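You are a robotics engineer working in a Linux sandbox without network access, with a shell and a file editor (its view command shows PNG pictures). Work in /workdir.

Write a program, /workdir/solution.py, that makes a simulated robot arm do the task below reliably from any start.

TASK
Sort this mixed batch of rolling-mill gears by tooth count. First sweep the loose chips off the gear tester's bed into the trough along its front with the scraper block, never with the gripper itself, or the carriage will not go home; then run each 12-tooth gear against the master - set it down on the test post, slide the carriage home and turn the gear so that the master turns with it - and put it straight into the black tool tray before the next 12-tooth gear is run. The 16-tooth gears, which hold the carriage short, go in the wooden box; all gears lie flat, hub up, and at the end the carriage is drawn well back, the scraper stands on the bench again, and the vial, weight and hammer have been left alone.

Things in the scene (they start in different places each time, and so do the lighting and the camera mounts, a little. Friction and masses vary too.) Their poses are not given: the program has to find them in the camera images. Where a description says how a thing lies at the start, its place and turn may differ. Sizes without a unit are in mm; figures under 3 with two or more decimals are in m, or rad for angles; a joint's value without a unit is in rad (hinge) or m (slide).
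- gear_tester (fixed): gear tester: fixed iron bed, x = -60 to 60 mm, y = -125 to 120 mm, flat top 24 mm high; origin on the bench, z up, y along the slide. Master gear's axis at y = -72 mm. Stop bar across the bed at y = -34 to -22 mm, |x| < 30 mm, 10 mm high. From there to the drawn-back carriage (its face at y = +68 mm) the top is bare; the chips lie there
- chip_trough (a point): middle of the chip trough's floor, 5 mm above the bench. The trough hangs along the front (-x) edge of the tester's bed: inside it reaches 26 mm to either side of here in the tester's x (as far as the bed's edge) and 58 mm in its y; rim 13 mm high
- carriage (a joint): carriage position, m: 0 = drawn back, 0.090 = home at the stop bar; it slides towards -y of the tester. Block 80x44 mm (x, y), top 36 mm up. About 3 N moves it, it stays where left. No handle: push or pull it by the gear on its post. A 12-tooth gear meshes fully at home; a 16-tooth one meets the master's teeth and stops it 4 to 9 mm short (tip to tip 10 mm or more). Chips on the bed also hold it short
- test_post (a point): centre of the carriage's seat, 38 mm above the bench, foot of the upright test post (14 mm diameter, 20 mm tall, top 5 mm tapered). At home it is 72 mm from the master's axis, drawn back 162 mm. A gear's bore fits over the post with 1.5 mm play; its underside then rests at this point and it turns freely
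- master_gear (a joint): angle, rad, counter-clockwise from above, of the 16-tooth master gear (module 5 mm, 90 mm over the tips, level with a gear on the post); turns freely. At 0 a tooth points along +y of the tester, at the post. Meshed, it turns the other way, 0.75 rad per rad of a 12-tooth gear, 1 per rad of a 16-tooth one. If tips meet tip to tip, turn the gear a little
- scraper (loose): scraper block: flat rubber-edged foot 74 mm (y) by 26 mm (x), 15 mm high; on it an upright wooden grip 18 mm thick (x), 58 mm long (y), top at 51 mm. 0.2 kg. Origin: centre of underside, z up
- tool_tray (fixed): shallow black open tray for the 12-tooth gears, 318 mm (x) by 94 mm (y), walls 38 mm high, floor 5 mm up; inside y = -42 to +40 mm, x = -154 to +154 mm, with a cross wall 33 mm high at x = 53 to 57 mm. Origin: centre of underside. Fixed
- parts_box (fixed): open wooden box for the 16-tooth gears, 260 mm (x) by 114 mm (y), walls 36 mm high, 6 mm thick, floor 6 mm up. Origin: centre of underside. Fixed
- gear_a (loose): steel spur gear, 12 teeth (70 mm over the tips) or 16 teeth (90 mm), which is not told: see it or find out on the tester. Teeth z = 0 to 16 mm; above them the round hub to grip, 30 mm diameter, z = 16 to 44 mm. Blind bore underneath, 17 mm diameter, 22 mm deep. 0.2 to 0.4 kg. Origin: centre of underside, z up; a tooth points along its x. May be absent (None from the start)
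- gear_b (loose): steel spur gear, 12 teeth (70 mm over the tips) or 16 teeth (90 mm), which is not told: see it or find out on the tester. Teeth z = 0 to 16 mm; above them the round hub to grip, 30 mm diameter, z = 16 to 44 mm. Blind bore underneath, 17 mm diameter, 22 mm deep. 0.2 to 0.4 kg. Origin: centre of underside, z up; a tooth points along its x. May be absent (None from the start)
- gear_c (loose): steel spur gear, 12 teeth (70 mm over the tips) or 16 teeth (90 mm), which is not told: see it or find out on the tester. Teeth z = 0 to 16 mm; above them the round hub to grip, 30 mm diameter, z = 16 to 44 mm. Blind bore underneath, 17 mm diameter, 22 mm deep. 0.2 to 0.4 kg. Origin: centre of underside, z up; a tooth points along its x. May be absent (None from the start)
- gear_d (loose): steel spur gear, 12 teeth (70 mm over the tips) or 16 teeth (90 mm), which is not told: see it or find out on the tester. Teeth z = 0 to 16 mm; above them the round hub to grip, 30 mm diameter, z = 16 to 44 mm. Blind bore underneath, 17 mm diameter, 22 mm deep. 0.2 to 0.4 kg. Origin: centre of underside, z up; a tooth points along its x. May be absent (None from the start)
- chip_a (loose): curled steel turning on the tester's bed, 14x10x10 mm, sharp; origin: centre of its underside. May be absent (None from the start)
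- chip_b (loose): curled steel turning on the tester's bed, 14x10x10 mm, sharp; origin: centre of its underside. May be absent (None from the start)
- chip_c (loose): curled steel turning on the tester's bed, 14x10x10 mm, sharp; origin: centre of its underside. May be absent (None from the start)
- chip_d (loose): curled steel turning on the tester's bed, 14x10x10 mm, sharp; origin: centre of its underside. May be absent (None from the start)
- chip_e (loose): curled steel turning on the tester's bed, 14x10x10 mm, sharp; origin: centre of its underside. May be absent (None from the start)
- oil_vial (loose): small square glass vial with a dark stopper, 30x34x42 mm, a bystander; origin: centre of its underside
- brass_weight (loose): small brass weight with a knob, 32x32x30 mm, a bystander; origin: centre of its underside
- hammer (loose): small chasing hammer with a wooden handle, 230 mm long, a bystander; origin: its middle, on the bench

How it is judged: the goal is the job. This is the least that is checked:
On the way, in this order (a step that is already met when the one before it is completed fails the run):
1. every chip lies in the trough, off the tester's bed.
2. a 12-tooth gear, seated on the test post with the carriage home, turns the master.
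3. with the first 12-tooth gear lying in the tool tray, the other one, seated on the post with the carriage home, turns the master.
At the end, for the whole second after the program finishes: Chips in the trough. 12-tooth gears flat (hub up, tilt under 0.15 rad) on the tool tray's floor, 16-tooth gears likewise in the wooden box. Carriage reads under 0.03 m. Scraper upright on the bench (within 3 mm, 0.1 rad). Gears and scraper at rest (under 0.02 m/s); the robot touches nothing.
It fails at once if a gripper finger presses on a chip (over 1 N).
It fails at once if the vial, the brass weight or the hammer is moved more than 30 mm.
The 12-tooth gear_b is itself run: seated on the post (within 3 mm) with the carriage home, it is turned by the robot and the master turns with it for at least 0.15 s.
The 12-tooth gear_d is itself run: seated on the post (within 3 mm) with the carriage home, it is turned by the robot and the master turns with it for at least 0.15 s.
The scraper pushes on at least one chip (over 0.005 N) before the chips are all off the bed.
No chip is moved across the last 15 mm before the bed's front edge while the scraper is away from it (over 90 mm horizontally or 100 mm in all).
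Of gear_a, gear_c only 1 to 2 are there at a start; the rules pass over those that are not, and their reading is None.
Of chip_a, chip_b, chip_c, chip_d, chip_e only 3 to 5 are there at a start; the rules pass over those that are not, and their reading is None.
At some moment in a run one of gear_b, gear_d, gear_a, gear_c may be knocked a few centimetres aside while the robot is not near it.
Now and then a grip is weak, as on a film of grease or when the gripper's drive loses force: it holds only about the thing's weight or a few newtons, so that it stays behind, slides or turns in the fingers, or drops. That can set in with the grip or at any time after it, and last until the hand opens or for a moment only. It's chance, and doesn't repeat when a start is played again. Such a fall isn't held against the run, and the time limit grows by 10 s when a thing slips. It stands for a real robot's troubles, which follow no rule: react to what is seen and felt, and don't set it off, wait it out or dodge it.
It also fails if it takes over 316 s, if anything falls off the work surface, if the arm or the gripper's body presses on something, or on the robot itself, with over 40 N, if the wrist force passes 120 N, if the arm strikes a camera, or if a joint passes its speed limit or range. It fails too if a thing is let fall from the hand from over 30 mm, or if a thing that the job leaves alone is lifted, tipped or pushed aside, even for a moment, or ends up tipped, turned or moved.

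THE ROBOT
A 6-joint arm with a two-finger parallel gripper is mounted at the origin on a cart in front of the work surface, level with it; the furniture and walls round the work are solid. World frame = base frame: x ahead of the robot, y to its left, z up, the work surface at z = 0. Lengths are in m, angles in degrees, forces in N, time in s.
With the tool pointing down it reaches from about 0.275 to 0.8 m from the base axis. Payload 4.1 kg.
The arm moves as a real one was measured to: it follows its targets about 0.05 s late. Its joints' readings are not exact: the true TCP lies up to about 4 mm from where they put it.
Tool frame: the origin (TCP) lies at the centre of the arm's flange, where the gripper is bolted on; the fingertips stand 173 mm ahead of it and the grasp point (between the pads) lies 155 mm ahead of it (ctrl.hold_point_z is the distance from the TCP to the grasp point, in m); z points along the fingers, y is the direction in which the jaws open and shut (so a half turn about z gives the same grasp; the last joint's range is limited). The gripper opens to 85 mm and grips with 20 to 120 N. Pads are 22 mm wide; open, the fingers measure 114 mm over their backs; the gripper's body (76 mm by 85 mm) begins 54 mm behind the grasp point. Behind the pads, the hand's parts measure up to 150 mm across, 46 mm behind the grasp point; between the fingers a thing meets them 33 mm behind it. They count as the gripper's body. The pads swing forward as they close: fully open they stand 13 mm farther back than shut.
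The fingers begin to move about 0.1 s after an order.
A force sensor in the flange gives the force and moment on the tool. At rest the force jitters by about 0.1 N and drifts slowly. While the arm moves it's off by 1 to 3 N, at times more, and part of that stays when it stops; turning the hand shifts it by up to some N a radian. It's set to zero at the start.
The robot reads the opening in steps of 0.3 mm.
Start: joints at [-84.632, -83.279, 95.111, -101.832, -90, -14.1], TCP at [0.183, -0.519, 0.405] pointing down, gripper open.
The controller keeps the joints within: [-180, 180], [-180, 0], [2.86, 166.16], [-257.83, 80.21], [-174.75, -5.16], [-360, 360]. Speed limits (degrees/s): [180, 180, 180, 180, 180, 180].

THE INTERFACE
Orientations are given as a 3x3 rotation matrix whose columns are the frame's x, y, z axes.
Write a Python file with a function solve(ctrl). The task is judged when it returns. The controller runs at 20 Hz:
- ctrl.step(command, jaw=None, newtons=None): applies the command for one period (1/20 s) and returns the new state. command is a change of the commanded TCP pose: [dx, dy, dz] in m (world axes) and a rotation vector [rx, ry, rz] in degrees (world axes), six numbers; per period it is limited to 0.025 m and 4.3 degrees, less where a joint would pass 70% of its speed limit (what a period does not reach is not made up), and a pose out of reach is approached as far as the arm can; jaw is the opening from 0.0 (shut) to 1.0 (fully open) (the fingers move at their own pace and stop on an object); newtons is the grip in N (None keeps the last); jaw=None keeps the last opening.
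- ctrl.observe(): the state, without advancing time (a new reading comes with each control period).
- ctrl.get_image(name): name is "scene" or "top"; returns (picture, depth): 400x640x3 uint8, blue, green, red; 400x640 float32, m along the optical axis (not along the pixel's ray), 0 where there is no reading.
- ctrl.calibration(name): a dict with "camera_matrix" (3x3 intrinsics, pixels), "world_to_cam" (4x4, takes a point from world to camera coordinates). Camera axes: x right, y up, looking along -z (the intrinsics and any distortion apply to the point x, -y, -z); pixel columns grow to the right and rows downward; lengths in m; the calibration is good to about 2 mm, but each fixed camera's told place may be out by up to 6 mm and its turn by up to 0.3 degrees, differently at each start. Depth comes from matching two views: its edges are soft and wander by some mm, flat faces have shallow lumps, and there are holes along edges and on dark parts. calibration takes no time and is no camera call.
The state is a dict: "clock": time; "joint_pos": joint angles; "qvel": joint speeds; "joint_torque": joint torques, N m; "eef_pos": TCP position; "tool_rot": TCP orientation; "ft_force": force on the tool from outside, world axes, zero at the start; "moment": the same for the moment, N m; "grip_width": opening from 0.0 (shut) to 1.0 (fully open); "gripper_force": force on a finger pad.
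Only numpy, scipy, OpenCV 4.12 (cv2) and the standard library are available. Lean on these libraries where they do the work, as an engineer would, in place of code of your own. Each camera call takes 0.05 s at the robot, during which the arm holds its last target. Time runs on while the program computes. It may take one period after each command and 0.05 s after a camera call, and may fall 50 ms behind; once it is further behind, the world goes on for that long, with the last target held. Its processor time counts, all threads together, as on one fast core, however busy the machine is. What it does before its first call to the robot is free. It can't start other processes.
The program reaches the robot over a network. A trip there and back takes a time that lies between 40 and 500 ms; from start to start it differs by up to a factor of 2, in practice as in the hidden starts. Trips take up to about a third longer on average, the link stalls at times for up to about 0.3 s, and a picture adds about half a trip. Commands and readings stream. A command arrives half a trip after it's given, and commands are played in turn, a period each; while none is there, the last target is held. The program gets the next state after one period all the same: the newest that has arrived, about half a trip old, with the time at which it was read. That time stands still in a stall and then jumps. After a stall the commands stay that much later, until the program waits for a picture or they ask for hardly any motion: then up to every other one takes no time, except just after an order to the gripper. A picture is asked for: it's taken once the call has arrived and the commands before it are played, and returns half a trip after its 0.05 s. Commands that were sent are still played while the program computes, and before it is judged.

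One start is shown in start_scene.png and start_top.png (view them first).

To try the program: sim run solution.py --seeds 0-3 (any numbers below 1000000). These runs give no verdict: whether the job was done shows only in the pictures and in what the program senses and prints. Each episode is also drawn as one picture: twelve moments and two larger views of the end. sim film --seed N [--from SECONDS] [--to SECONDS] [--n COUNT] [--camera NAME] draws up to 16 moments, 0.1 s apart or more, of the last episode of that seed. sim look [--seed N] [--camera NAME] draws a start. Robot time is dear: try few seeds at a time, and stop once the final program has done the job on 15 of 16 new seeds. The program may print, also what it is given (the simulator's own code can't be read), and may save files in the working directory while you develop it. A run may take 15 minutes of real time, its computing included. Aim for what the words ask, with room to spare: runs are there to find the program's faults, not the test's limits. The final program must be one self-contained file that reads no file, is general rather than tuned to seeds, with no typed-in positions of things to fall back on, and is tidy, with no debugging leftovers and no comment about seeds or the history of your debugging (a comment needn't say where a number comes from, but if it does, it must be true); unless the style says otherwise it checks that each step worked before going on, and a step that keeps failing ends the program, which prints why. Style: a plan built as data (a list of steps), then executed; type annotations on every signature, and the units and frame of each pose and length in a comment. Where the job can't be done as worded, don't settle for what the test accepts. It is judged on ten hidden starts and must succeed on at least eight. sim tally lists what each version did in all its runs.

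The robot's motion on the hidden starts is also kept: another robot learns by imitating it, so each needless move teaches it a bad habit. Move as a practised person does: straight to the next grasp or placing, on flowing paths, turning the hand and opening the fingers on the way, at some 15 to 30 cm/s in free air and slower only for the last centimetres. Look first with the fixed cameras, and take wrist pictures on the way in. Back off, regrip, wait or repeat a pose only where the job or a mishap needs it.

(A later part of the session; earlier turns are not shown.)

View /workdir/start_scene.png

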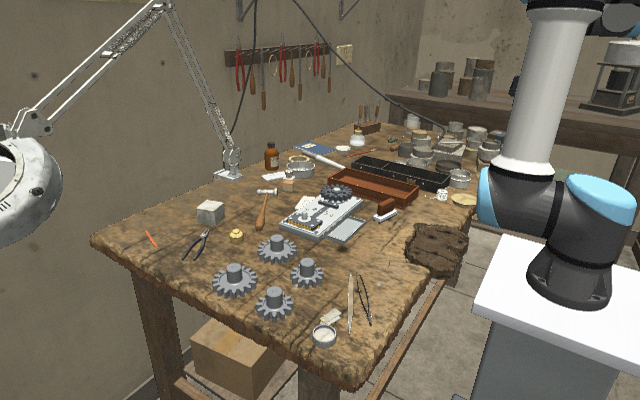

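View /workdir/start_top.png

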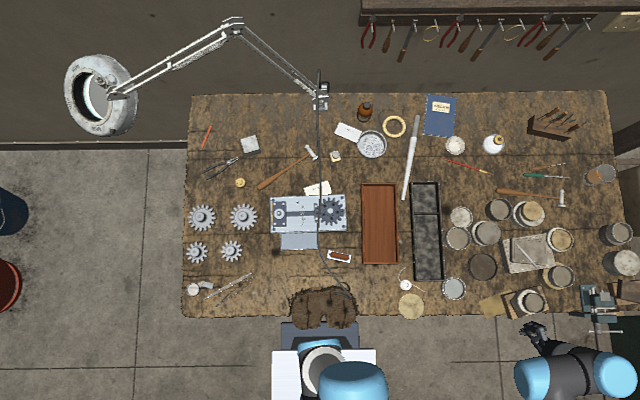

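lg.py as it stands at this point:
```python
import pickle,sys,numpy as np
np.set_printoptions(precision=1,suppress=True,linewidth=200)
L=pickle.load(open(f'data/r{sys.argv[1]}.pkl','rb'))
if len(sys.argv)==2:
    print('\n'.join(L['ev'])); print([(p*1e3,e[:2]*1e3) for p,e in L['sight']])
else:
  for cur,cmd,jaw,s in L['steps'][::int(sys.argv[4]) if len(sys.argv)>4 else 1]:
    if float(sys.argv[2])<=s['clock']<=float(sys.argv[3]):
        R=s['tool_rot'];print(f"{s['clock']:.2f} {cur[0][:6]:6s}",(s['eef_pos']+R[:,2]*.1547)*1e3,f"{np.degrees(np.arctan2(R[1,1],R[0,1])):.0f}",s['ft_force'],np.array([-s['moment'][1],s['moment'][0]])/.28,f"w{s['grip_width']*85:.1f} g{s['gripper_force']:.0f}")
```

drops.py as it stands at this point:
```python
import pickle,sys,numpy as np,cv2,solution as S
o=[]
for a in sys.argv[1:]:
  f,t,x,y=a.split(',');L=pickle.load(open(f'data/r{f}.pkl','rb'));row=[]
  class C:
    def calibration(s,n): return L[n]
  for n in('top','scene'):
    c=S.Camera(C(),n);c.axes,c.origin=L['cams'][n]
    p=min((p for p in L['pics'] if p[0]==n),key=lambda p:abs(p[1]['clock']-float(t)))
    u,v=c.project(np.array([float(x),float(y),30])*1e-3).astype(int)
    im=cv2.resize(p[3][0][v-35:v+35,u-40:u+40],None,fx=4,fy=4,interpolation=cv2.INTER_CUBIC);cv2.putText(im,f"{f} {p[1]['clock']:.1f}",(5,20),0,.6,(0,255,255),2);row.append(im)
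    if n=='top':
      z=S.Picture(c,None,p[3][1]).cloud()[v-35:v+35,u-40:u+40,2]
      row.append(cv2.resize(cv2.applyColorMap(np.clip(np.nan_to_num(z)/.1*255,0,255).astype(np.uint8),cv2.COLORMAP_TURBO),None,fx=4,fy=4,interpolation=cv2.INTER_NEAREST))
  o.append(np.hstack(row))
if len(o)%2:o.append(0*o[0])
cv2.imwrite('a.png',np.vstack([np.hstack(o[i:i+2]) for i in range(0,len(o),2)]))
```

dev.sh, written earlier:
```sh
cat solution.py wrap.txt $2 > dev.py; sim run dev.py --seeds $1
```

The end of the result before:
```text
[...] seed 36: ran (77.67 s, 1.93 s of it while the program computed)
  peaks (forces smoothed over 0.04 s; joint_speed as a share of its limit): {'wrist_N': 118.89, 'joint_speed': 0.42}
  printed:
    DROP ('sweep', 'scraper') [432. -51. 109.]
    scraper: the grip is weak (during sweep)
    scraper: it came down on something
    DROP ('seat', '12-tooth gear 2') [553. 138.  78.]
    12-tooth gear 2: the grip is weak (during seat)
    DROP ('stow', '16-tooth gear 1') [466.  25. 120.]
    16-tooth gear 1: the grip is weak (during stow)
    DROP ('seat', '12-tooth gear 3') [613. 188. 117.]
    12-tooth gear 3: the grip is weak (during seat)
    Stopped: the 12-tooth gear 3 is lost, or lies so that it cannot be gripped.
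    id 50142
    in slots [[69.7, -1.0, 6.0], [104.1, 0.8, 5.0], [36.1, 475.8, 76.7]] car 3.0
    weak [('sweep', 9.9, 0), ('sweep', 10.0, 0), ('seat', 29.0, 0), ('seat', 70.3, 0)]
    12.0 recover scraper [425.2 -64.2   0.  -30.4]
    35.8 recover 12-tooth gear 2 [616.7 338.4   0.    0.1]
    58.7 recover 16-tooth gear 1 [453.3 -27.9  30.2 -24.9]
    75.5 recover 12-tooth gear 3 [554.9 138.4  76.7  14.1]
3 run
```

```bash
cd /workdir; rm data/r29591.pkl; python3 lg.py 45482 5.5 8 2; echo; python3 lg.py 39665 23.7 29.2 4;echo; python3 - <<'E'
import pickle,numpy as np
L=pickle.load(open('data/r50142.pkl','rb'))
print([(round(s['clock'],2),c[0],round(np.linalg.norm(s['ft_force']))) for c,_,j,s in L['steps'] if np.linalg.norm(s['ft_force'])>30])
E
python3 lg.py 50142 9.7 10.8 1; python3 drops.py 50142,75.5,560,138 50142,58.7,453,-28; python3 off6.py 50142,75.5,12,600,240 > t.txt; cat t.txt;  python3 drops.py 50142,75.5,560,138 50142,58.7,453,-28
```

View /workdir/a.png

```text
5.58 sweep  [546.6  28.3 119.9] 153 [-0.7  1.4 -2.2] [0.  0.1] w17.3 g39
5.67 sweep  [563.4  41.7 119.8] 158 [-0.4  0.4 -1.5] [0. 0.] w17.3 g39
5.78 sweep  [580.2  55.2 119.6] 163 [-0.2 -0.1 -1.5] [0. 0.] w17.3 g39
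5.88 sweep  [597.   68.6 118.5] 168 [-0.5  0.9 -1.2] [0.  0.1] w17.6 g24
5.97 sweep  [613.5  81.8 115.9] 172 [ 1.5  1.1 -3.3] [0.6 0.7] w17.1 g45
6.08 recove [624.5  90.7 113.4] 176 [ 0.6  1.9 -2.7] [0.7 0.7] w17.1 g45
6.17 recove [627.4  93.1 112.7] 176 [ 0.1  0.2 -2.6] [0.1 0.2] w17.1 g45
6.28 recove [627.3  92.9 112.8] 176 [-0.3  0.  -2.3] [-0.  0.] w17.1 g45
6.38 recove [627.3  92.9 112.9] 176 [-0.3  0.1 -2.2] [0. 0.] w17.1 g45
6.47 recove [627.2  92.9 113.3] 176 [-0.1  0.3 -3. ] [0. 0.] w17.1 g45
6.58 recove [627.1  92.9 117.6] 176 [ 0.1  0.6 -4.3] [0. 0.] w17.1 g45
6.67 recove [627.1  92.9 128.6] 176 [-0.5  0.7 -2.5] [0. 0.] w17.1 g45
6.78 recove [626.4  92.  140.5] 176 [ 1.1  2.1 -1.2] [0.7 0.7] w17.1 g45
6.88 recove [619.9  86.9 146.3] 174 [ 0.3  1.1 -2.2] [0.2 0.2] w17.1 g45
6.97 recove [611.   79.8 148.9] 172 [ 0.3  1.6 -2. ] [-0.   0.1] w17.1 g45
7.08 recove [602.   72.6 150.6] 169 [ 0.7  0.4 -1.5] [0.1 0.1] w17.1 g45
7.17 recove [593.   65.4 151.6] 166 [ 0.1  0.8 -2.4] [0.  0.1] w17.1 g45
7.28 recove [584.   58.2 152.3] 164 [ 0.   2.1 -2.5] [0.  0.1] w17.1 g45
7.38 recove [575.   51.  152.7] 161 [ 0.4  1.4 -1.9] [0.1 0. ] w17.1 g45
7.47 recove [566.   43.9 152.9] 159 [ 0.3  1.5 -2. ] [0.  0.1] w17.1 g45
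7.58 recove [557.   36.6 153. ] 156 [ 0.2  0.9 -1.8] [-0.   0.1] w17.1 g45
7.67 recove [548.   29.4 153. ] 153 [ 0.5  1.  -2.3] [0.  0.1] w17.1 g45
7.78 recove [539.1  22.2 153. ] 151 [ 0.2  0.9 -2.2] [0.  0.1] w17.1 g45
7.88 recove [530.1  15.  153. ] 148 [ 1.   1.2 -1.1] [0. 0.] w17.1 g45
7.97 recove [521.1   7.8 153. ] 145 [ 1.1  2.  -2. ] [0.1 0.1] w17.1 g45

23.85 seat   [568.9 124.1  84.6] -128 [ 1.5  0.2 -1.4] [ 0. -0.] w28.5 g40
24.05 seat   [568.9 124.1  79.2] -128 [ 1.9  0.1 -1.6] [0.2 0.4] w29.1 g22
24.25 recove [569.1 124.1  77.8] -128 [1.4 0.2 1.5] [-0.   0.2] w29.4 g18
24.45 recove [569.2 124.1  77.8] -128 [1.5 0.1 2.6] [-0.2  0.2] w28.5 g40
24.65 recove [569.  124.1  77.9] -128 [ 1.6  0.4 -2.2] [ 0.1 -0. ] w28.5 g40
24.85 recove [568.8 124.1  92.2] -128 [ 2.3 -0.  -2.3] [0.3 0.1] w28.5 g40
25.05 recove [571.8 134.9 113.4] -128 [ 1.5 -1.7 -1.5] [-0.1 -0.3] w28.5 g40
25.25 recove [578.4 163.6 118.9] -128 [ 1.8  0.1 -1.7] [0. 0.] w28.5 g40
25.45 recove [585.3 192.8 120.4] -128 [ 1.9 -0.2 -2.2] [ 0. -0.] w28.5 g40
25.65 recove [592.2 222.  120.5] -128 [ 1.4 -0.4 -2.3] [-0.  0.] w28.5 g40
25.85 recove [599.2 251.1 119.2] -128 [ 1.4 -1.2 -1.5] [0. 0.] w28.5 g40
26.05 recove [606.  279.8 114.8] -128 [ 2.   0.2 -1.7] [0.1 0.3] w28.5 g40
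26.25 recove [608.9 292.2  96.3] -128 [ 1.9 -0.8 -1.9] [-0. -0.] w28.5 g40
26.45 recove [608.6 291.7  70.7] -128 [ 1.5 -0.1 -2.5] [0.1 0.1] w28.5 g40
26.65 recove [608.8 291.8  65.5] -128 [ 1.9  0.  -1.2] [0. 0.] w28.5 g40
26.85 recove [608.8 291.8  63.3] -128 [ 1.7  0.2 -1.7] [ 0. -0.] w28.5 g40
27.05 recove [608.8 291.8  60.9] -128 [ 1.6 -0.2 -1.5] [0. 0.] w28.5 g40
27.25 recove [608.8 291.8  58.5] -128 [ 1.5  0.  -1.4] [ 0. -0.] w28.5 g40
27.45 recove [608.8 291.8  56.1] -128 [ 1.7  0.  -1.1] [-0. -0.] w28.5 g40
27.65 recove [608.8 291.8  53.7] -128 [ 1.5 -0.2 -1.4] [ 0.1 -0. ] w28.5 g40
27.85 recove [608.8 291.8  51.2] -128 [ 1.4 -0.3 -1.4] [ 0. -0.] w28.5 g40
28.05 recove [608.8 291.8  48.9] -128 [ 1.9 -0.2 -1.5] [ 0. -0.] w28.5 g40
28.25 recove [608.8 291.8  46.5] -128 [ 1.6  0.2 -1.6] [0. 0.] w28.5 g40
28.45 recove [608.8 291.8  44.1] -128 [ 1.3  0.  -1.7] [ 0. -0.] w28.5 g40
28.65 recove [608.8 291.8  42. ] -128 [ 1.6 -0.  -1.6] [ 0. -0.] w28.5 g40
28.85 recove [608.8 291.8  40.9] -128 [ 2.   0.4 -1.6] [ 0.1 -0. ] w28.5 g40
29.05 recove [608.8 291.8  40.6] -128 [1.9 0.1 0.3] [ 0. -0.] w31.0 g0

[(10.09, 'recover', 74), (10.14, 'recover', 115), (10.19, 'recover', 127), (10.24, 'recover', 118), (10.29, 'recover', 113), (10.34, 'recover', 112), (10.39, 'recover', 112), (10.44, 'recover', 112), (10.49, 'recover', 112), (10.54, 'recover', 82)]
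9.74 sweep  [435.6 -43.9 112.8] 154 [-2.4 -0.1 -0.7] [-0.3 -0.4] w17.3 g41
9.79 sweep  [431.9 -51.2 109. ] 153 [-3.1  0.1 -0.3] [-0.3 -0.5] w17.3 g41
9.84 sweep  [428.9 -56.9 104.2] 151 [-2.8 -0.8 -1.1] [-0.3 -0.5] w17.3 g41
9.89 sweep  [426.8 -61.1  98.4] 150 [-2.8 -0.3  0.4] [-0.2 -0.4] w19.9 g0
9.94 sweep  [425.6 -63.6  91.5] 150 [-3.4 -0.7  1.2] [-0.3 -0.4] w19.9 g0
9.99 sweep  [425.2 -64.3  83.3] 150 [-4.2  0.1  5.8] [-1.4  0.6] w20.1 g4
10.04 sweep  [425.1 -64.3  74.8] 150 [-3.2 -0.4 -0.8] [-0.3 -0. ] w20.1 g0
10.09 recove [425.3 -64.5  68.2] 150 [-1.4 -6.2 74.1] [ 0.6 -5.1] w15.9 g41
10.14 recove [427.6 -65.7  66.6] 150 [-25.6   7.2 111.8] [-22.3   6.2] w15.9 g56
10.19 recove [428.7 -66.3  66. ] 150 [-26.9   6.6 124.2] [-23.5   5.8] w15.9 g62
10.24 recove [428.9 -66.4  66.2] 150 [-26.6   6.7 115.1] [-23.2   5.5] w15.9 g61
10.29 recove [428.9 -66.4  66.2] 150 [-25.7   6.1 110.3] [-22.1   5. ] w15.9 g60
10.34 recove [428.8 -66.3  66.2] 150 [-25.3   6.  108.8] [-21.7   4.8] w15.9 g60
10.39 recove [428.8 -66.3  66.2] 150 [-25.3   5.9 108.5] [-21.6   4.8] w15.9 g60
10.44 recove [428.8 -66.3  66.2] 150 [-25.2   5.9 108.5] [-21.5   4.8] w15.9 g60
10.49 recove [428.8 -66.3  66.2] 150 [-25.4   6.  109.2] [-21.8   4.9] w15.9 g60
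10.54 recove [429.1 -66.5  66.8] 150 [-21.5   5.4  78.9] [-17.9   4. ] w15.9 g56
10.59 recove [429.7 -66.9  68. ] 150 [-5.3  0.5  6.2] [-2.6  0.2] w15.9 g46
10.64 recove [429.6 -66.9  67.7] 150 [-8.   1.3 21. ] [-5.   0.7] w15.9 g48
10.69 recove [429.4 -66.7  67.2] 150 [-2.9  0.6 -0.1] [-0.1  0.1] w20.7 g0
10.74 recove [428.9 -66.4  66.5] 150 [-2.8  0.7  0.4] [-0.2  0.1] w28.0 g0
10.79 recove [428.8 -66.4  66.3] 150 [-2.9  0.8 -0. ] [0.  0.1] w35.2 g0
    fit 934 [614.8 280.4  14.4] 8.0 0.62
50142,75.5,12,600,240 False [632.2 228.8   0.   -3.3] [0. 0.] 0.25
```

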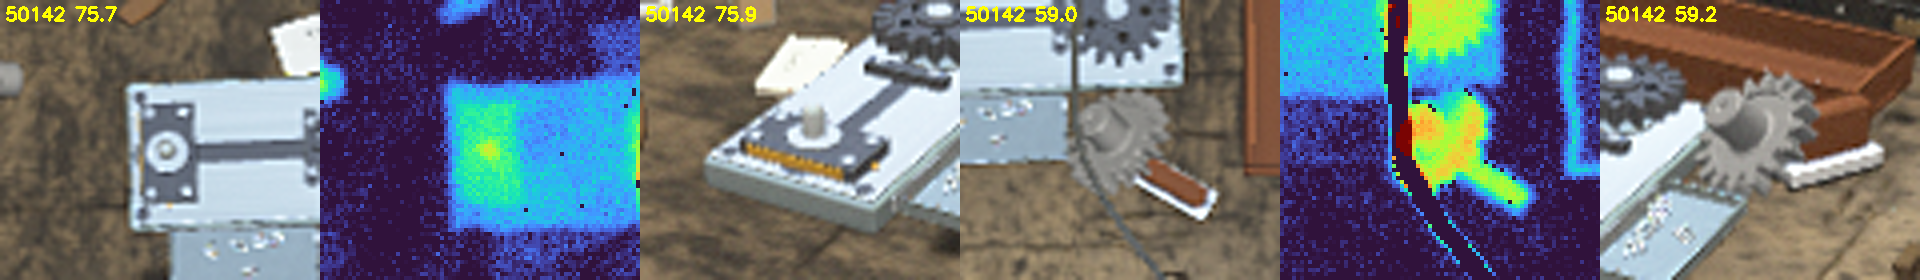

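```bash
cd /workdir && wc -l solution.py && sed -n 1,620p solution.py
```

```bash
cd /workdir && sed -n 620,1000p solution.py
```

```bash
cd /workdir && sed -n 1000,1400p solution.py; cat ed.py; cat dev.sh; cat inj1.txt; cat wrap.txt
```

```text
1412 solution.py
"""Sweep a gear tester, run the 12-tooth gears against its master and sort the batch.

Units are m, rad, N and s; a number times MM, and the arguments of the outline helpers, are mm.
Frames, all with z up:
  bench   the world frame as the top camera sees it once levelled on the bench top;
  arm     the world frame as the joint readings give it, a few mm off the bench frame;
  tester, tray, box, gear, scraper   each thing's own frame, with its origin on its underside.
A pose is (x, y, z, yaw). A hand pose is (x, y, z of the grasp point, heading of the line along
which the jaws shut, and the x and y of a rotation vector that leans the hand from upright).
"""
from __future__ import annotations

import math
from dataclasses import dataclass, field
from typing import Any, Callable, Sequence

import cv2
import numpy as np
from scipy import fft, ndimage, optimize, spatial
from scipy.spatial.transform import Rotation

cv2.setNumThreads(1)

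Array = np.ndarray
State = dict[str, Any]
Shape = list[tuple[Array, float]]  # outlines with the heights of their flat tops, m, own frame

MM = 1e-3
UP = np.array([0.0, 0.0, 1.0])

# The tester: m, tester frame.
BED_Z = 24 * MM
SEAT_Z = 38 * MM
POST_TOP_Z = 58 * MM
POST_Y = 90 * MM  # with the carriage drawn back
STROKE = 90 * MM
MASTER_Y = -72 * MM
LANE_Y = 23 * MM  # midway between the stop bar and the drawn-back carriage
LANE_PLAY = 4 * MM  # how far the scraper may run off that line
SWEEP_FROM_X, SWEEP_TO_X = 70 * MM, -60 * MM  # of the scraper's middle
SWEEP_GAP = 2 * MM  # between the scraper's foot and the bed

# Gears and scraper: m, own frame.
TEETH_Z, HUB_Z, HUB_RADIUS = 16 * MM, 44 * MM, 15 * MM
SCRAPER_Z = 51 * MM
GRASP_Z = 40 * MM  # height of the grasp point on either

# The hand.
JAW_SPAN = 85 * MM
JAW_MARGIN = 20 * MM  # opening beyond a thing's width
HAND_OUTLINE = np.array([  # m from the grasp point, x along the jaws: the open fingers' undersides
    [side * x, y, z] for side in (-1, 1) for y in (-13, 0, 13)
    for x, z in ((29, -17), (35, -17), (42, -17), (55, 18), (75, 46))]) * MM
GRIP = 40.0  # N
CAP_RADIUS, CAP_RIM_Z = 38.5 * MM, 132 * MM  # the wrist's blue cap, above the TCP
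WRIST_LEVER = 0.28  # m: moment felt per N of sideways force on a held thing

# Motion.
PERIOD = 0.05  # s
FREE_SPEED, NEAR_SPEED, SWEEP_SPEED, FEEL_SPEED = 0.28, 0.05, 0.09, 0.012  # m/s
ACCELERATION = 0.9  # m/s^2
TURN_RADIUS = 0.21  # m of path that one rad of turning counts for
CRUISE_Z = 0.120  # m, of the grasp point: a held thing clears everything on its way
HOVER = 48 * MM  # above a grasp, where the last look is taken
LOOKOUT_Z = 0.18  # m, of the grasp point while the arm stands out of the camera's way
TEST_HEADING = math.radians(50)  # tester frame: the side camera sees the gear between the fingers
TEST_TURN = math.radians(-45)  # leaves the master half a pitch on, which a picture can tell
STOW_HEADING = math.radians(20)  # tray or box frame: the fingers open along its length
TOUCH, BUMP, HOME_PUSH = 6.0, 30.0, 10.0  # N
GIVE = 0.2 * MM  # m/s per N: how the hand yields to the post's sideways push
MAX_LEAN = math.radians(45)  # at which a fallen thing is still gripped
MAX_MISHAPS = 5  # for any one thing


class Mishap(Exception):
    """A step went wrong in a way that a fresh look and another try may mend."""

    def __init__(self, why: str, thing: Thing | None = None) -> None:
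        super().__init__(why)
        self.thing = thing  # None: the thing of the step in hand


class Failure(Exception):
    """The job cannot go on."""


# ---------------------------------------------------------------- geometry

def wrap(angle: float, period: float) -> float:
    """The equivalent of an angle within half a period of zero."""
    return (angle + period / 2) % period - period / 2


def spin(yaw: float) -> Array:
    c, s = math.cos(yaw), math.sin(yaw)
    return np.array([[c, -s, 0.0], [s, c, 0.0], [0.0, 0.0, 1.0]])


def leaning(lean: Sequence[float]) -> Rotation:
    """The rotation for the x and y of a rotation vector."""
    return Rotation.from_rotvec([lean[0], lean[1], 0])


def to_bench(pose: Array, points: Array | Sequence[float]) -> Array:
    """Points (m) of the frame at `pose`, in the bench frame."""
    return np.asarray(points) @ spin(pose[3]).T + pose[:3]


def to_local(pose: Array, points: Array) -> Array:
    """Bench-frame points (m) in the frame at `pose`."""
    return (points - pose[:3]) @ spin(pose[3])


def apart(a: Array, b: Array) -> float:
    """Horizontal distance, m."""
    return float(math.hypot(a[0] - b[0], a[1] - b[1]))


def rectangle(x0: float, x1: float, y0: float, y1: float) -> Array:
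    return np.array([[x0, y0], [x1, y0], [x1, y1], [x0, y1]]) * MM


def circle(radius: float, y: float = 0.0) -> Array:
    angles = np.linspace(0, 2 * np.pi, 48, endpoint=False)
    return np.c_[radius * np.cos(angles), y + radius * np.sin(angles)] * MM


def cog(teeth: int) -> Array:
    """Outline of a module-5 gear with a tooth along x."""
    radius = 2.5 * teeth + np.array([-6.25, 0, 5, 5, 0, -6.25])
    across = np.array([-3.9, -3.3, -1.4, 1.4, 3.3, 3.9])
    angles = np.arange(teeth)[:, None] * 2 * np.pi / teeth + across / radius
    return np.stack([radius * np.cos(angles), radius * np.sin(angles)], -1).reshape(-1, 2) * MM


def edges(outline: Array, z: float, spacing: float = 2 * MM) -> Array:
    """Rows of (point, direction) along a level outline at height z (m)."""
    sides = np.roll(outline, -1, axis=0) - outline
    lengths = np.linalg.norm(sides, axis=1)
    ends = np.r_[0, np.cumsum(lengths)]
    along = np.arange(spacing / 2, ends[-1], spacing)
    side = np.searchsorted(ends, along) - 1
    direction = sides[side] / lengths[side, None]
    points = outline[side] + direction * (along - ends[side])[:, None]
    return np.c_[points, np.full(len(side), z), direction, np.zeros(len(side))]


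def placed(model: Array, pose: Array) -> Array:
    """An edge model moved from its own frame to `pose`."""
    return np.c_[to_bench(pose, model[:, :3]), model[:, 3:] @ spin(pose[3]).T]


def best_pose(score: Callable[[Array], Array], pose: Array, span: Sequence[float],
              steps: int = 7) -> Array:
    """The best-scoring pose within about `span` of `pose`, by ever finer grids."""
    reach = np.array(span, float)
    for count in (steps, 5, 5, 3):
        axes = [np.linspace(-r, r, count if r else 1) for r in reach]
        trials = pose + np.stack(np.meshgrid(*axes), -1).reshape(-1, 4)
        pose = trials[np.argmax(score(trials))]
        reach *= 1.5 / (count - 1)
    return pose


def spread(poses: Array, points: Array) -> Array:
    """Own-frame points in the bench frame for each of many poses."""
    c, s = np.cos(poses[:, 3:]), np.sin(poses[:, 3:])
    x, y, z = points.T
    return np.stack([poses[:, :1] + c * x - s * y, poses[:, 1:2] + s * x + c * y,
                     poses[:, 2:3] + z], -1)


# ---------------------------------------------------------------- what things look like

@dataclass(frozen=True)
class Container:
    """An open tray or box; lengths in m, own frame."""
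    name: str
    outline: Array  # of the walls' outer faces
    hollow: Array  # of their inner faces
    rooms: tuple[Array, ...]  # of the compartments
    floor_z: float
    wall_z: float
    slots: tuple[float, ...]  # x of the places for gears, the two farthest apart first

    def shape(self) -> Shape:
        """As the soft depth picture shows it: with thicker walls."""
        grow = rectangle(-3, 3, -3, 3)
        return [(self.outline + grow, self.wall_z),
                *((room - grow, self.floor_z) for room in self.rooms)]

    def walls(self) -> Array:
        """Points along the middle of the walls, the short ones counting twice."""
        walls = np.vstack([edges(room + rectangle(-2, 2, -2, 2), 0, 6 * MM) for room in self.rooms])
        return np.vstack([walls, walls[walls[:, 3] == 0]])[:, :3]


TRAY = Container("tool tray", rectangle(-159, 159, -47, 47), rectangle(-154, 154, -42, 40),
                 (rectangle(-154, 53, -42, 40), rectangle(57, 154, -42, 40)),
                 5 * MM, 38 * MM, (105.5 * MM, -10 * MM, -100 * MM))
BOX = Container("wooden box", rectangle(-130, 130, -57, 57), rectangle(-124, 124, -51, 51),
                (rectangle(-124, 124, -51, 51),),
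                6 * MM, 36 * MM, (68 * MM, -68 * MM, 74 * MM, -74 * MM))

TESTER_SHAPE = [(rectangle(-60, 60, -125, 120), BED_Z), (rectangle(-40, 40, 68, 112), 36 * MM),
                (rectangle(-30, 30, -34, -22), 34 * MM), (circle(41, -72), SEAT_Z + TEETH_Z)]
SCRAPER_SHAPE = [(rectangle(-13, 13, -37, 37), 15 * MM), (rectangle(-9, 9, -29, 29), SCRAPER_Z)]

CARRIAGE_EDGES = np.vstack([edges(rectangle(-40, 40, 68, 112), 36 * MM, 3 * MM),
                            edges(circle(17, 90), SEAT_Z, 1.5 * MM)])
BED_EDGES = np.vstack([edges(rectangle(-59, 59, -124, 119), BED_Z, 6 * MM),  # inside the chamfer
                       edges(rectangle(-7.5, 7.5, -60, 100), BED_Z, 4 * MM),  # the dark stripe
                       edges(circle(9, -72), 57 * MM, 1.5 * MM)])  # the master's bright cap
MASTER_EDGES = edges(cog(16), TEETH_Z)
SCRAPER_EDGES = np.vstack([edges(outline, z) for outline, z in SCRAPER_SHAPE])
GEAR_EDGES = {teeth: np.vstack([edges(cog(teeth), TEETH_Z), edges(circle(15), HUB_Z, 1.5 * MM)])
              for teeth in (12, 16)}
CAP_EDGES = edges(circle(CAP_RADIUS / MM), CAP_RIM_Z)


@dataclass(eq=False)
class Thing:
    """A gear or, with no teeth, the scraper."""
    name: str
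    teeth: int
    pose: Array  # m and rad, bench frame, as last seen or put down
    lean: Array = field(default_factory=lambda: np.zeros(2))  # rotation vector x, y from upright
    home: Array = field(init=False)  # pose where it last stood on the bare bench
    tested: bool = False
    stowed: bool = False  # put in its final place
    confirmed: bool = False  # and seen there since
    mishaps: int = 0

    def __post_init__(self) -> None:
        self.home = self.pose.copy()

    def lies_at(self, pose: Array, lean: Sequence[float] = (0.0, 0.0)) -> None:
        self.pose, self.lean = pose.copy(), np.array(lean)
        if self.on_bench:
            self.home = pose.copy()

    @property
    def on_bench(self) -> bool:
        """Whether it stands flat on the bare bench."""
        return self.pose[2] == 0 and not self.lean.any()

    @property
    def width(self) -> float:
        """Of the part that is gripped, m."""
        return 2 * HUB_RADIUS if self.teeth else 18 * MM

    @property
    def radius(self) -> float:
        """Of the circle that holds it, m."""
        return (2.5 * self.teeth + 5) * MM if self.teeth else 40 * MM

    @property
    def container(self) -> Container:
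        return TRAY if self.teeth == 12 else BOX

    @property
    def model(self) -> Array:
        return GEAR_EDGES[self.teeth] if self.teeth else SCRAPER_EDGES

    def outside(self, points: Array) -> Array:
        """How far own-frame points lie outside the thing (inside is negative), m."""
        if self.teeth:
            across = np.hypot(points[:, :1], points[:, 1:2])
            parts = (([self.radius - 4 * MM], TEETH_Z), ([HUB_RADIUS], HUB_Z))
        else:
            across = abs(points[:, :2])
            parts = tuple((outline[2], z) for outline, z in SCRAPER_SHAPE)
        beyond = np.array([np.c_[across - half, abs(points[:, 2] - z / 2) - z / 2]
                           for half, z in parts])
        return (np.linalg.norm(np.maximum(beyond, 0), axis=2)
                + np.minimum(beyond.max(axis=2), 0)).min(axis=0)


# ---------------------------------------------------------------- seeing

MAP_CELL = 3 * MM
MAP_CORNER = np.array([0.24, -0.60])  # m, bench frame: the map covers the bench within reach
MAP_SIZE = (200, 400)
MAP_CEILING = 0.115  # m: anything higher is the arm or hangs in the air


def sample(image: Array, pixels: Array) -> Array:
    """An image's channels at fractional (column, row) positions."""
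    grid = pixels.reshape(-1, pixels.shape[-2], 2).astype(np.float32)
    values = cv2.remap(image, grid, None, cv2.INTER_LINEAR, borderMode=cv2.BORDER_REPLICATE)
    return values.reshape(*pixels.shape[:-1], -1)


class Camera:
    """A fixed camera, whose told pose is corrected from what it sees."""

    def __init__(self, ctrl: Any, name: str) -> None:
        self.ctrl, self.name = ctrl, name
        calibration = ctrl.calibration(name)
        matrix = np.asarray(calibration["camera_matrix"])
        self.focal, self.centre = matrix.diagonal()[:2], matrix[:2, 2]
        pose = np.linalg.inv(calibration["world_to_cam"])
        self.axes = pose[:3, :3] * [1, -1, -1]  # right, down, ahead; bench frame
        self.origin = pose[:3, 3].copy()  # m, bench frame
        pixels = np.stack(np.meshgrid(np.arange(640), np.arange(400)), -1)
        self.rays = np.dstack([(pixels - self.centre) / self.focal,
                               np.ones((400, 640))]).astype(np.float32)

    def shoot(self) -> Picture:
        image, depth = self.ctrl.get_image(self.name)
        return Picture(self, cv2.GaussianBlur(image.astype(np.float32), (0, 0), 0.6), depth)

    def project(self, points: Array) -> Array:
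        """Pixel (column, row) of bench-frame points."""
        local = (points - self.origin) @ self.axes
        return local[..., :2] / local[..., 2:] * self.focal + self.centre

    def level(self, picture: Picture) -> None:
        """Correct the camera's tilt and height so that the bench top is z = 0."""
        points = picture.cloud()[::2, ::2].reshape(-1, 3).astype(float)
        points = points[(abs(points[:, 2]) < 0.02) & (points[:, 0] > MAP_CORNER[0])
                        & (np.hypot(points[:, 0], points[:, 1]) < 1.0)]
        design = np.c_[points[:, :2] - self.origin[:2], np.ones(len(points))]
        plane = np.array([0, 0, np.median(points[:, 2])])
        for width in np.array([8, 5, 4, 3, 3, 2.5, 2.5, 2.5, 2.5]) * MM:
            weighted = design.T * np.exp(-0.5 * ((points[:, 2] - design @ plane) / width) ** 2)
            plane = np.linalg.solve(weighted @ design, weighted @ points[:, 2])
        self.axes = Rotation.from_rotvec([-plane[1], plane[0], 0]).as_matrix() @ self.axes
        self.origin[2] -= plane[2]

    def align(self, picture: Picture, model: Array) -> None:
        """Shift and turn the camera so that it sees a bench-frame edge model where that is."""
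        middle = np.r_[model[:, :2].mean(axis=0), 0, 0]
        model = placed(model, -middle)
        seen = picture.fit(model[::3], middle, (22 * MM, 22 * MM, 0, 0), steps=23)
        seen = picture.fit(model[::2], seen, (2 * MM, 2 * MM, 0, 0.008), steps=5)
        self.axes = spin(-seen[3]) @ self.axes
        self.origin = to_local(seen, self.origin) + middle[:3]


@dataclass
class Picture:
    camera: Camera
    colour: Array
    depth: Array  # m along the optical axis

    def cloud(self) -> Array:
        """A bench-frame point (m) for each pixel; NaN where there is no reading."""
        depth = np.where(self.depth > 0, self.depth, np.nan).astype(np.float32)
        pose = np.c_[self.camera.axes, self.camera.origin]
        return cv2.transform(self.camera.rays * depth[..., None], pose)

    def blocked(self, ceiling: float) -> Array:
        """Pixels at or beside something above a height (m) and the holes along its edges."""
        z = self.cloud()[..., 2]
        high = z > ceiling
        count, patches = cv2.connectedComponents((high | np.isnan(z)).astype(np.uint8))
        overhead = np.bincount(patches[high], minlength=count) > 0
        return cv2.dilate(overhead[patches].astype(np.uint8), np.ones((5, 5))) > 0

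    def points(self) -> Array:
        """The sound bench-frame points (m) on the bench and on what lies there."""
        cloud = self.cloud()
        points = cloud[(cloud[..., 2] > -0.02) & ~self.blocked(MAP_CEILING)]
        cells = (points[:, :2] - MAP_CORNER) / MAP_CELL
        return points[((cells >= 0) & (cells < np.array(MAP_SIZE) - 1)).all(axis=1)]

    def contrast(self, model: Array, poses: Array) -> Array:
        """Mean colour step across the model's edges, for each pose."""
        middle = placed(model, poses.mean(axis=0))
        along = (self.camera.project(middle[:, :3] + middle[:, 3:] * MM)
                 - self.camera.project(middle[:, :3]))
        across = 0.8 * along[:, ::-1] * [1, -1] / np.linalg.norm(along, axis=1, keepdims=True)
        pixels = self.camera.project(spread(poses, model[:, :3]))
        step = sample(self.colour, pixels + across) - sample(self.colour, pixels - across)
        return np.sqrt(np.einsum("ijk,ijk->ij", step, step)).mean(axis=1)

    def fit(self, model: Array, pose: Array, span: Sequence[float], steps: int = 7) -> Array:
        """The pose near `pose` at which the model's edges lie on the picture's."""
        return best_pose(lambda poses: self.contrast(model, poses), pose, span, steps)

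    def fit_yaw(self, model: Array, pose: Array, teeth: int) -> Array:
        """The same for a gear's yaw alone, over a whole pitch."""
        return self.fit(model, pose, (0, 0, 0, np.pi / teeth), steps=17)

    def ripple(self, centre: Array, teeth: int) -> tuple[float, float]:
        """Strength and yaw of a pattern of so many bright teeth round a gear's origin."""
        angles = np.linspace(0, 2 * np.pi, 96, endpoint=False)
        radii = (2.5 * teeth + np.array([-3, -1, 1, 3]))[:, None, None] * MM
        ring = centre + TEETH_Z * UP + radii * np.c_[np.cos(angles), np.sin(angles), 0 * angles]
        blue = sample(self.colour, self.camera.project(ring))[..., 0].mean(axis=0)
        wave = np.mean(blue * np.exp(1j * teeth * angles))
        return float(abs(wave) / blue.mean()), float(np.angle(wave) / teeth)


class HeightMap:
    """Heights (m, bench frame) on a grid, from a top picture; a side picture may fill its gaps."""

    def __init__(self, above: Picture, aslant: Picture | None = None) -> None:
        z = self.highest(above)
        self.screened = ndimage.binary_opening(np.isnan(z), np.ones((5, 5)))  # from above
        if aslant:
            z[self.screened] = self.highest(aslant)[self.screened]
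        gap, nearest = ndimage.distance_transform_edt(np.isnan(z), return_indices=True)
        self.z = z[tuple(nearest)]
        self.hidden = gap > 2.5  # from every camera used

    @staticmethod
    def highest(picture: Picture) -> Array:
        """The highest reading in each cell, NaN where there is none."""
        points = picture.points()
        cells = np.round((points[:, :2] - MAP_CORNER) / MAP_CELL).astype(int)
        z = np.full(math.prod(MAP_SIZE), np.nan, np.float32)
        np.fmax.at(z, np.ravel_multi_index(cells.T, MAP_SIZE), points[:, 2])
        return z.reshape(MAP_SIZE)

    @staticmethod
    def read(layer: Array, points: Array) -> Array:
        """A layer of the map at bench-frame points."""
        cells = (points[..., :2] - MAP_CORNER) / MAP_CELL
        return sample(np.asarray(layer, np.float32), cells[..., ::-1])[..., 0]

    def shows(self, pose: Array, radius: float, share: float = 0.85) -> bool:
        """Whether the top camera saw that share of a disc (m) round the pose."""
        disc = np.vstack([circle(radius / MM), circle(radius / MM / 2)]) + pose[:2]
        return bool(self.read(self.screened, disc).mean() < 1 - share)

    def to_brink(self, pose: Array) -> float:
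        """Distance (m) from a pose to where the bench ends."""
        beyond = np.argwhere(ndimage.binary_opening(self.hidden, np.ones((11, 11))))
        distances = np.linalg.norm(MAP_CORNER + beyond * MAP_CELL - pose[:2], axis=1)
        return float(distances.min(initial=1.0))

    def hubs(self) -> list[Array]:
        """Origins (m, bench frame) of whatever stands out like a gear's hub."""
        radius = np.hypot(*np.mgrid[-10:11, -10:11]) * MAP_CELL
        core, ring = radius <= 9 * MM, (radius >= 21 * MM) & (radius <= 29 * MM)
        top = cv2.filter2D(self.z, -1, core / core.sum())
        rise = top - cv2.filter2D(self.z, -1, ring / ring.sum())
        peaks = np.argwhere((rise == cv2.dilate(rise, np.ones((15, 15)))) & (rise > 16 * MM)
                            & ~self.hidden)
        origins = [np.r_[MAP_CORNER + cell * MAP_CELL, top[tuple(cell)] - HUB_Z] for cell in peaks]
        return [origin for origin in origins  # a wall, unlike a hub, does not fall off all round
                if np.percentile(self.read(self.z, circle(8) + origin[:2]), 15) - 6 * MM
                > np.percentile(self.read(self.z, circle(24) + origin[:2]), 85)]


def ridges(z: Array) -> Array:
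    """How far thin walls stand above their surroundings in a height map, up to a cap; m."""
    z = cv2.GaussianBlur(z, (0, 0), 0.8)
    return np.clip(cv2.morphologyEx(z, cv2.MORPH_TOPHAT, np.ones((9, 9))) - 4 * MM, 0, 16 * MM)


class Template:
    """Finds a known shape, at any yaw, in a height map or in a feature of it."""
    CELL = 2 * MAP_CELL
    SIZE = (MAP_SIZE[0] // 2, MAP_SIZE[1] // 2)

    def __init__(self, shape: Shape, yaws: Array,
                 feature: Callable[[Array], Array] = np.asarray) -> None:
        self.yaws, self.feature = yaws, feature
        drawn = [self.draw(shape, yaw) for yaw in yaws]
        values = np.array([cv2.pyrDown(feature(image)) for image in drawn])
        masks = np.array([cv2.dilate(np.sign(image), np.ones((7, 7)))[::2, ::2] for image in drawn])
        self.area = masks.sum(axis=(1, 2), keepdims=True)
        self.energy = (masks * values ** 2).sum(axis=(1, 2), keepdims=True)
        self.values = fft.rfft2(fft.ifftshift(masks * values, axes=(1, 2))).conj()
        self.masks = fft.rfft2(fft.ifftshift(masks, axes=(1, 2))).conj()

    @staticmethod
    def draw(shape: Shape, yaw: float) -> Array:
        """The shape's heights in the middle of a map."""
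        image = np.zeros(MAP_SIZE, np.float32)
        for outline, z in shape:
            cells = outline @ spin(yaw)[:2, :2].T / MAP_CELL + np.array(MAP_SIZE) / 2
            cv2.fillPoly(image, [np.round(cells[:, ::-1] * 16).astype(np.int32)], z, shift=4)
        return cv2.GaussianBlur(image, (5, 5), 0.8)

    def candidates(self, heights: HeightMap, count: int) -> list[Array]:
        """The rough bench-frame poses, well apart, at which the shape fits best."""
        z = cv2.pyrDown(self.feature(heights.z))
        spectrum = fft.rfft2(z * z) * self.masks - 2 * fft.rfft2(z) * self.values
        error = (fft.irfft2(spectrum, self.SIZE) + self.energy) / self.area
        least, poses = error.min(axis=0), []
        for _ in range(count):
            column, row = cv2.minMaxLoc(least)[2]
            yaw = self.yaws[np.argmin(error[:, row, column])]
            poses.append(np.r_[MAP_CORNER + np.array([row, column]) * self.CELL, 0, yaw])
            cv2.circle(least, (column, row), 4, 1.0, -1)
        return poses


TESTER_TEMPLATE = Template(TESTER_SHAPE, np.radians(np.arange(0, 360, 5)))
SCRAPER_TEMPLATE = Template(SCRAPER_SHAPE, np.radians(np.arange(0, 180, 10)))
CONTAINER_TEMPLATES = {
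    TRAY.name: Template(TRAY.shape(), np.radians(np.arange(0, 360, 3)), ridges),
    BOX.name: Template(BOX.shape(), np.radians(np.arange(0, 180, 3)), ridges)}


def joint_contrast(pictures: list[Picture], model: Array) -> Callable[[Array], Array]:
    """A score for poses of an edge model: its mean contrast in several pictures."""
    return lambda poses: np.mean([picture.contrast(model, poses) for picture in pictures], axis=0)


def find_by_edges(pictures: list[Picture], model: Array, rough: list[Array], turn: float,
                  name: str) -> Array:
    """Of some rough poses, good to a turn (rad), the refined one whose edges show best."""
    score = joint_contrast(pictures, model)
    poses = [best_pose(score, pose, (9 * MM, 9 * MM, 0, turn), steps=9) for pose in rough]
    scores = [score(pose[None])[0] for pose in poses]
    if max(scores) < 45:
        raise Failure(f"the {name} is not to be seen")
    return poses[np.argmax(scores)]


def find_container(picture: Picture, heights: HeightMap, container: Container) -> Array:
    """Bench-frame pose of the tray or the box: by its walls' ridges, then their shaded faces."""
    ridge, walls = ridges(heights.z), container.walls()

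    def score(poses: Array) -> Array:
        return heights.read(ridge, spread(poses, walls)).mean(axis=1)

    poses = np.array([best_pose(score, rough + [0, 0, 0, flip], (7 * MM, 7 * MM, 0, 0.04), steps=5)
                      for rough in CONTAINER_TEMPLATES[container.name].candidates(heights, 2)
                      for flip in (0, np.pi)])
    if score(poses).max() < 7 * MM:
        raise Failure(f"the {container.name} is not to be seen")
    pose = poses[np.argmax(score(poses))]
    eye = to_local(pose, picture.camera.origin)
    model = []
    for outline, foot_z, outward in ((container.outline, 0.0, 1),
                                     (container.hollow, container.floor_z, -1)):
        foot = edges(outline, foot_z, 5 * MM)
        facing = outward * np.cross(eye - foot[:, :3], foot[:, 3:])[:, 2] > 0
        model += [foot[facing], edges(outline, container.wall_z, 5 * MM)[facing]]
    return picture.fit(np.vstack(model), pose, (3.5 * MM, 3.5 * MM, 0, 0.015))


def read_gear(picture: Picture, origin: Array) -> tuple[int, Array] | None:
    """Tooth count and pose of a flat gear near `origin` (m, bench frame), if there is one."""
    shifts = [np.array([x, y, 0]) * MM for x in range(-6, 7, 3) for y in range(-6, 7, 3)]
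    (strength, yaw), teeth, shift = max(
        ((picture.ripple(origin + shift, teeth), teeth, shift)
         for shift in shifts for teeth in (12, 16)), key=lambda trial: trial[0])
    if strength < 0.075:
        return None
    pose = np.r_[origin + shift, yaw]
    return teeth, picture.fit(GEAR_EDGES[teeth], pose, (3 * MM, 3 * MM, 0, 0.05), steps=5)


def fit_solid(thing: Thing, points: Array) -> tuple[Array, Rotation, float]:
    """Origin (m) and attitude at which a thing best meets bench-frame points; the share it meets."""
    points = points[::len(points) // 400 + 1].astype(float)
    middle = points.mean(axis=0)

    def misfit(guess: Array) -> Array:
        local = Rotation.from_rotvec(guess[3:]).apply(points - guess[:3], inverse=True)
        return thing.outside(local + 22 * MM * UP)

    along = np.linalg.eigh(np.cov(points[:, :2].T))[1][:, 1]
    yaw = Rotation.from_rotvec(UP * (math.atan2(along[1], along[0]) - np.pi / 2))
    leans = [tilt * spin(turn)[0] for tilt in (0.4, 1.6) for turn in np.arange(4) * np.pi / 2]
    fits = [optimize.least_squares(
        misfit, np.r_[middle, (yaw * Rotation.from_rotvec(lean)).as_rotvec()], loss="cauchy",
        f_scale=2.5 * MM, x_scale=[MM] * 3 + [0.04] * 3, max_nfev=25, ftol=1e-3) for lean in leans]
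    best = min(fits, key=lambda fit: fit.cost)
    attitude = Rotation.from_rotvec(best.x[3:])
    share = float(np.mean(abs(best.fun) < 4 * MM))
    origin = best.x[:3] - attitude.apply(22 * MM * UP) + 2 * MM * UP  # soft edges make it look low
    return origin, attitude, share


def find_specks(picture: Picture, tester: Array, xs: Array, ys: Array, z: float) -> Array:
    """Tester-frame points (m) of a grid that break a surface which is plain along y."""
    grid = np.stack(np.meshgrid(xs, ys, [z], indexing="ij"), -1)[:, :, 0]
    pixels = picture.camera.project(to_bench(tester, grid))
    covered = sample(picture.blocked(z + 25 * MM).astype(np.float32), pixels)[..., 0] > 0
    grey = np.ma.array(sample(picture.colour, pixels).mean(axis=-1), mask=covered)
    if covered.mean() > 0.5:
        raise Mishap("the arm hides the tester")
    odd = abs(grey - np.ma.median(grey, axis=1, keepdims=True)).filled(0)
    odd[abs(abs(xs) - 7.5 * MM) < 3 * MM] = 0  # the stripe's edges are ragged in the picture
    return grid[ndimage.uniform_filter(odd, 3) > 8]


# ---------------------------------------------------------------- moving

def hand_rotation(hand: Array) -> Rotation:
    c, s = math.cos(hand[3]), math.sin(hand[3])
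    upright = Rotation.from_matrix([[-s, c, 0], [c, s, 0], [0, 0, -1]])
    return leaning(hand[4:]) * upright


def shifted(hand: Array, by: Array) -> Array:
    """A hand pose moved by a vector (m)."""
    return hand + np.r_[by, 0, 0, 0]


def at_height(hand: Array, z: float) -> Array:
    return shifted(hand, (z - hand[2]) * UP)


def bend(start: Array, corner: Array, end: Array) -> list[Array]:
    """Hand poses along a rounded corner."""
    return [(1 - t) ** 2 * start + 2 * t * (1 - t) * corner + t ** 2 * end
            for t in np.linspace(0, 1, 24)]


def arch(start: Array, goal: Array, clear_start: float, clear_goal: float) -> list[Array]:
    """Hand poses up, over and down: upright below the two heights (m), rounded above them."""
    cruise = max(CRUISE_Z, clear_start + 15 * MM, clear_goal + 15 * MM)
    first, second = at_height(start, max(cruise, start[2])), at_height(goal, max(cruise, goal[2]))
    first[4:] = 0  # a leaning hand rights itself as it rises
    cut = (second - first) * min(0.5, 0.09 / max(apart(start, goal), MM))
    return [start, *bend(at_height(first, max(clear_start, start[2])), first, first + cut),
            *bend(second - cut, second, at_height(goal, max(clear_goal, goal[2]))), goal]


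def schedule(path: Sequence[Array], speed: float, slow_over: float, slow: float) -> Array:
    """One hand pose a period along a path, from rest to rest, slow (m/s) over its end (m)."""
```

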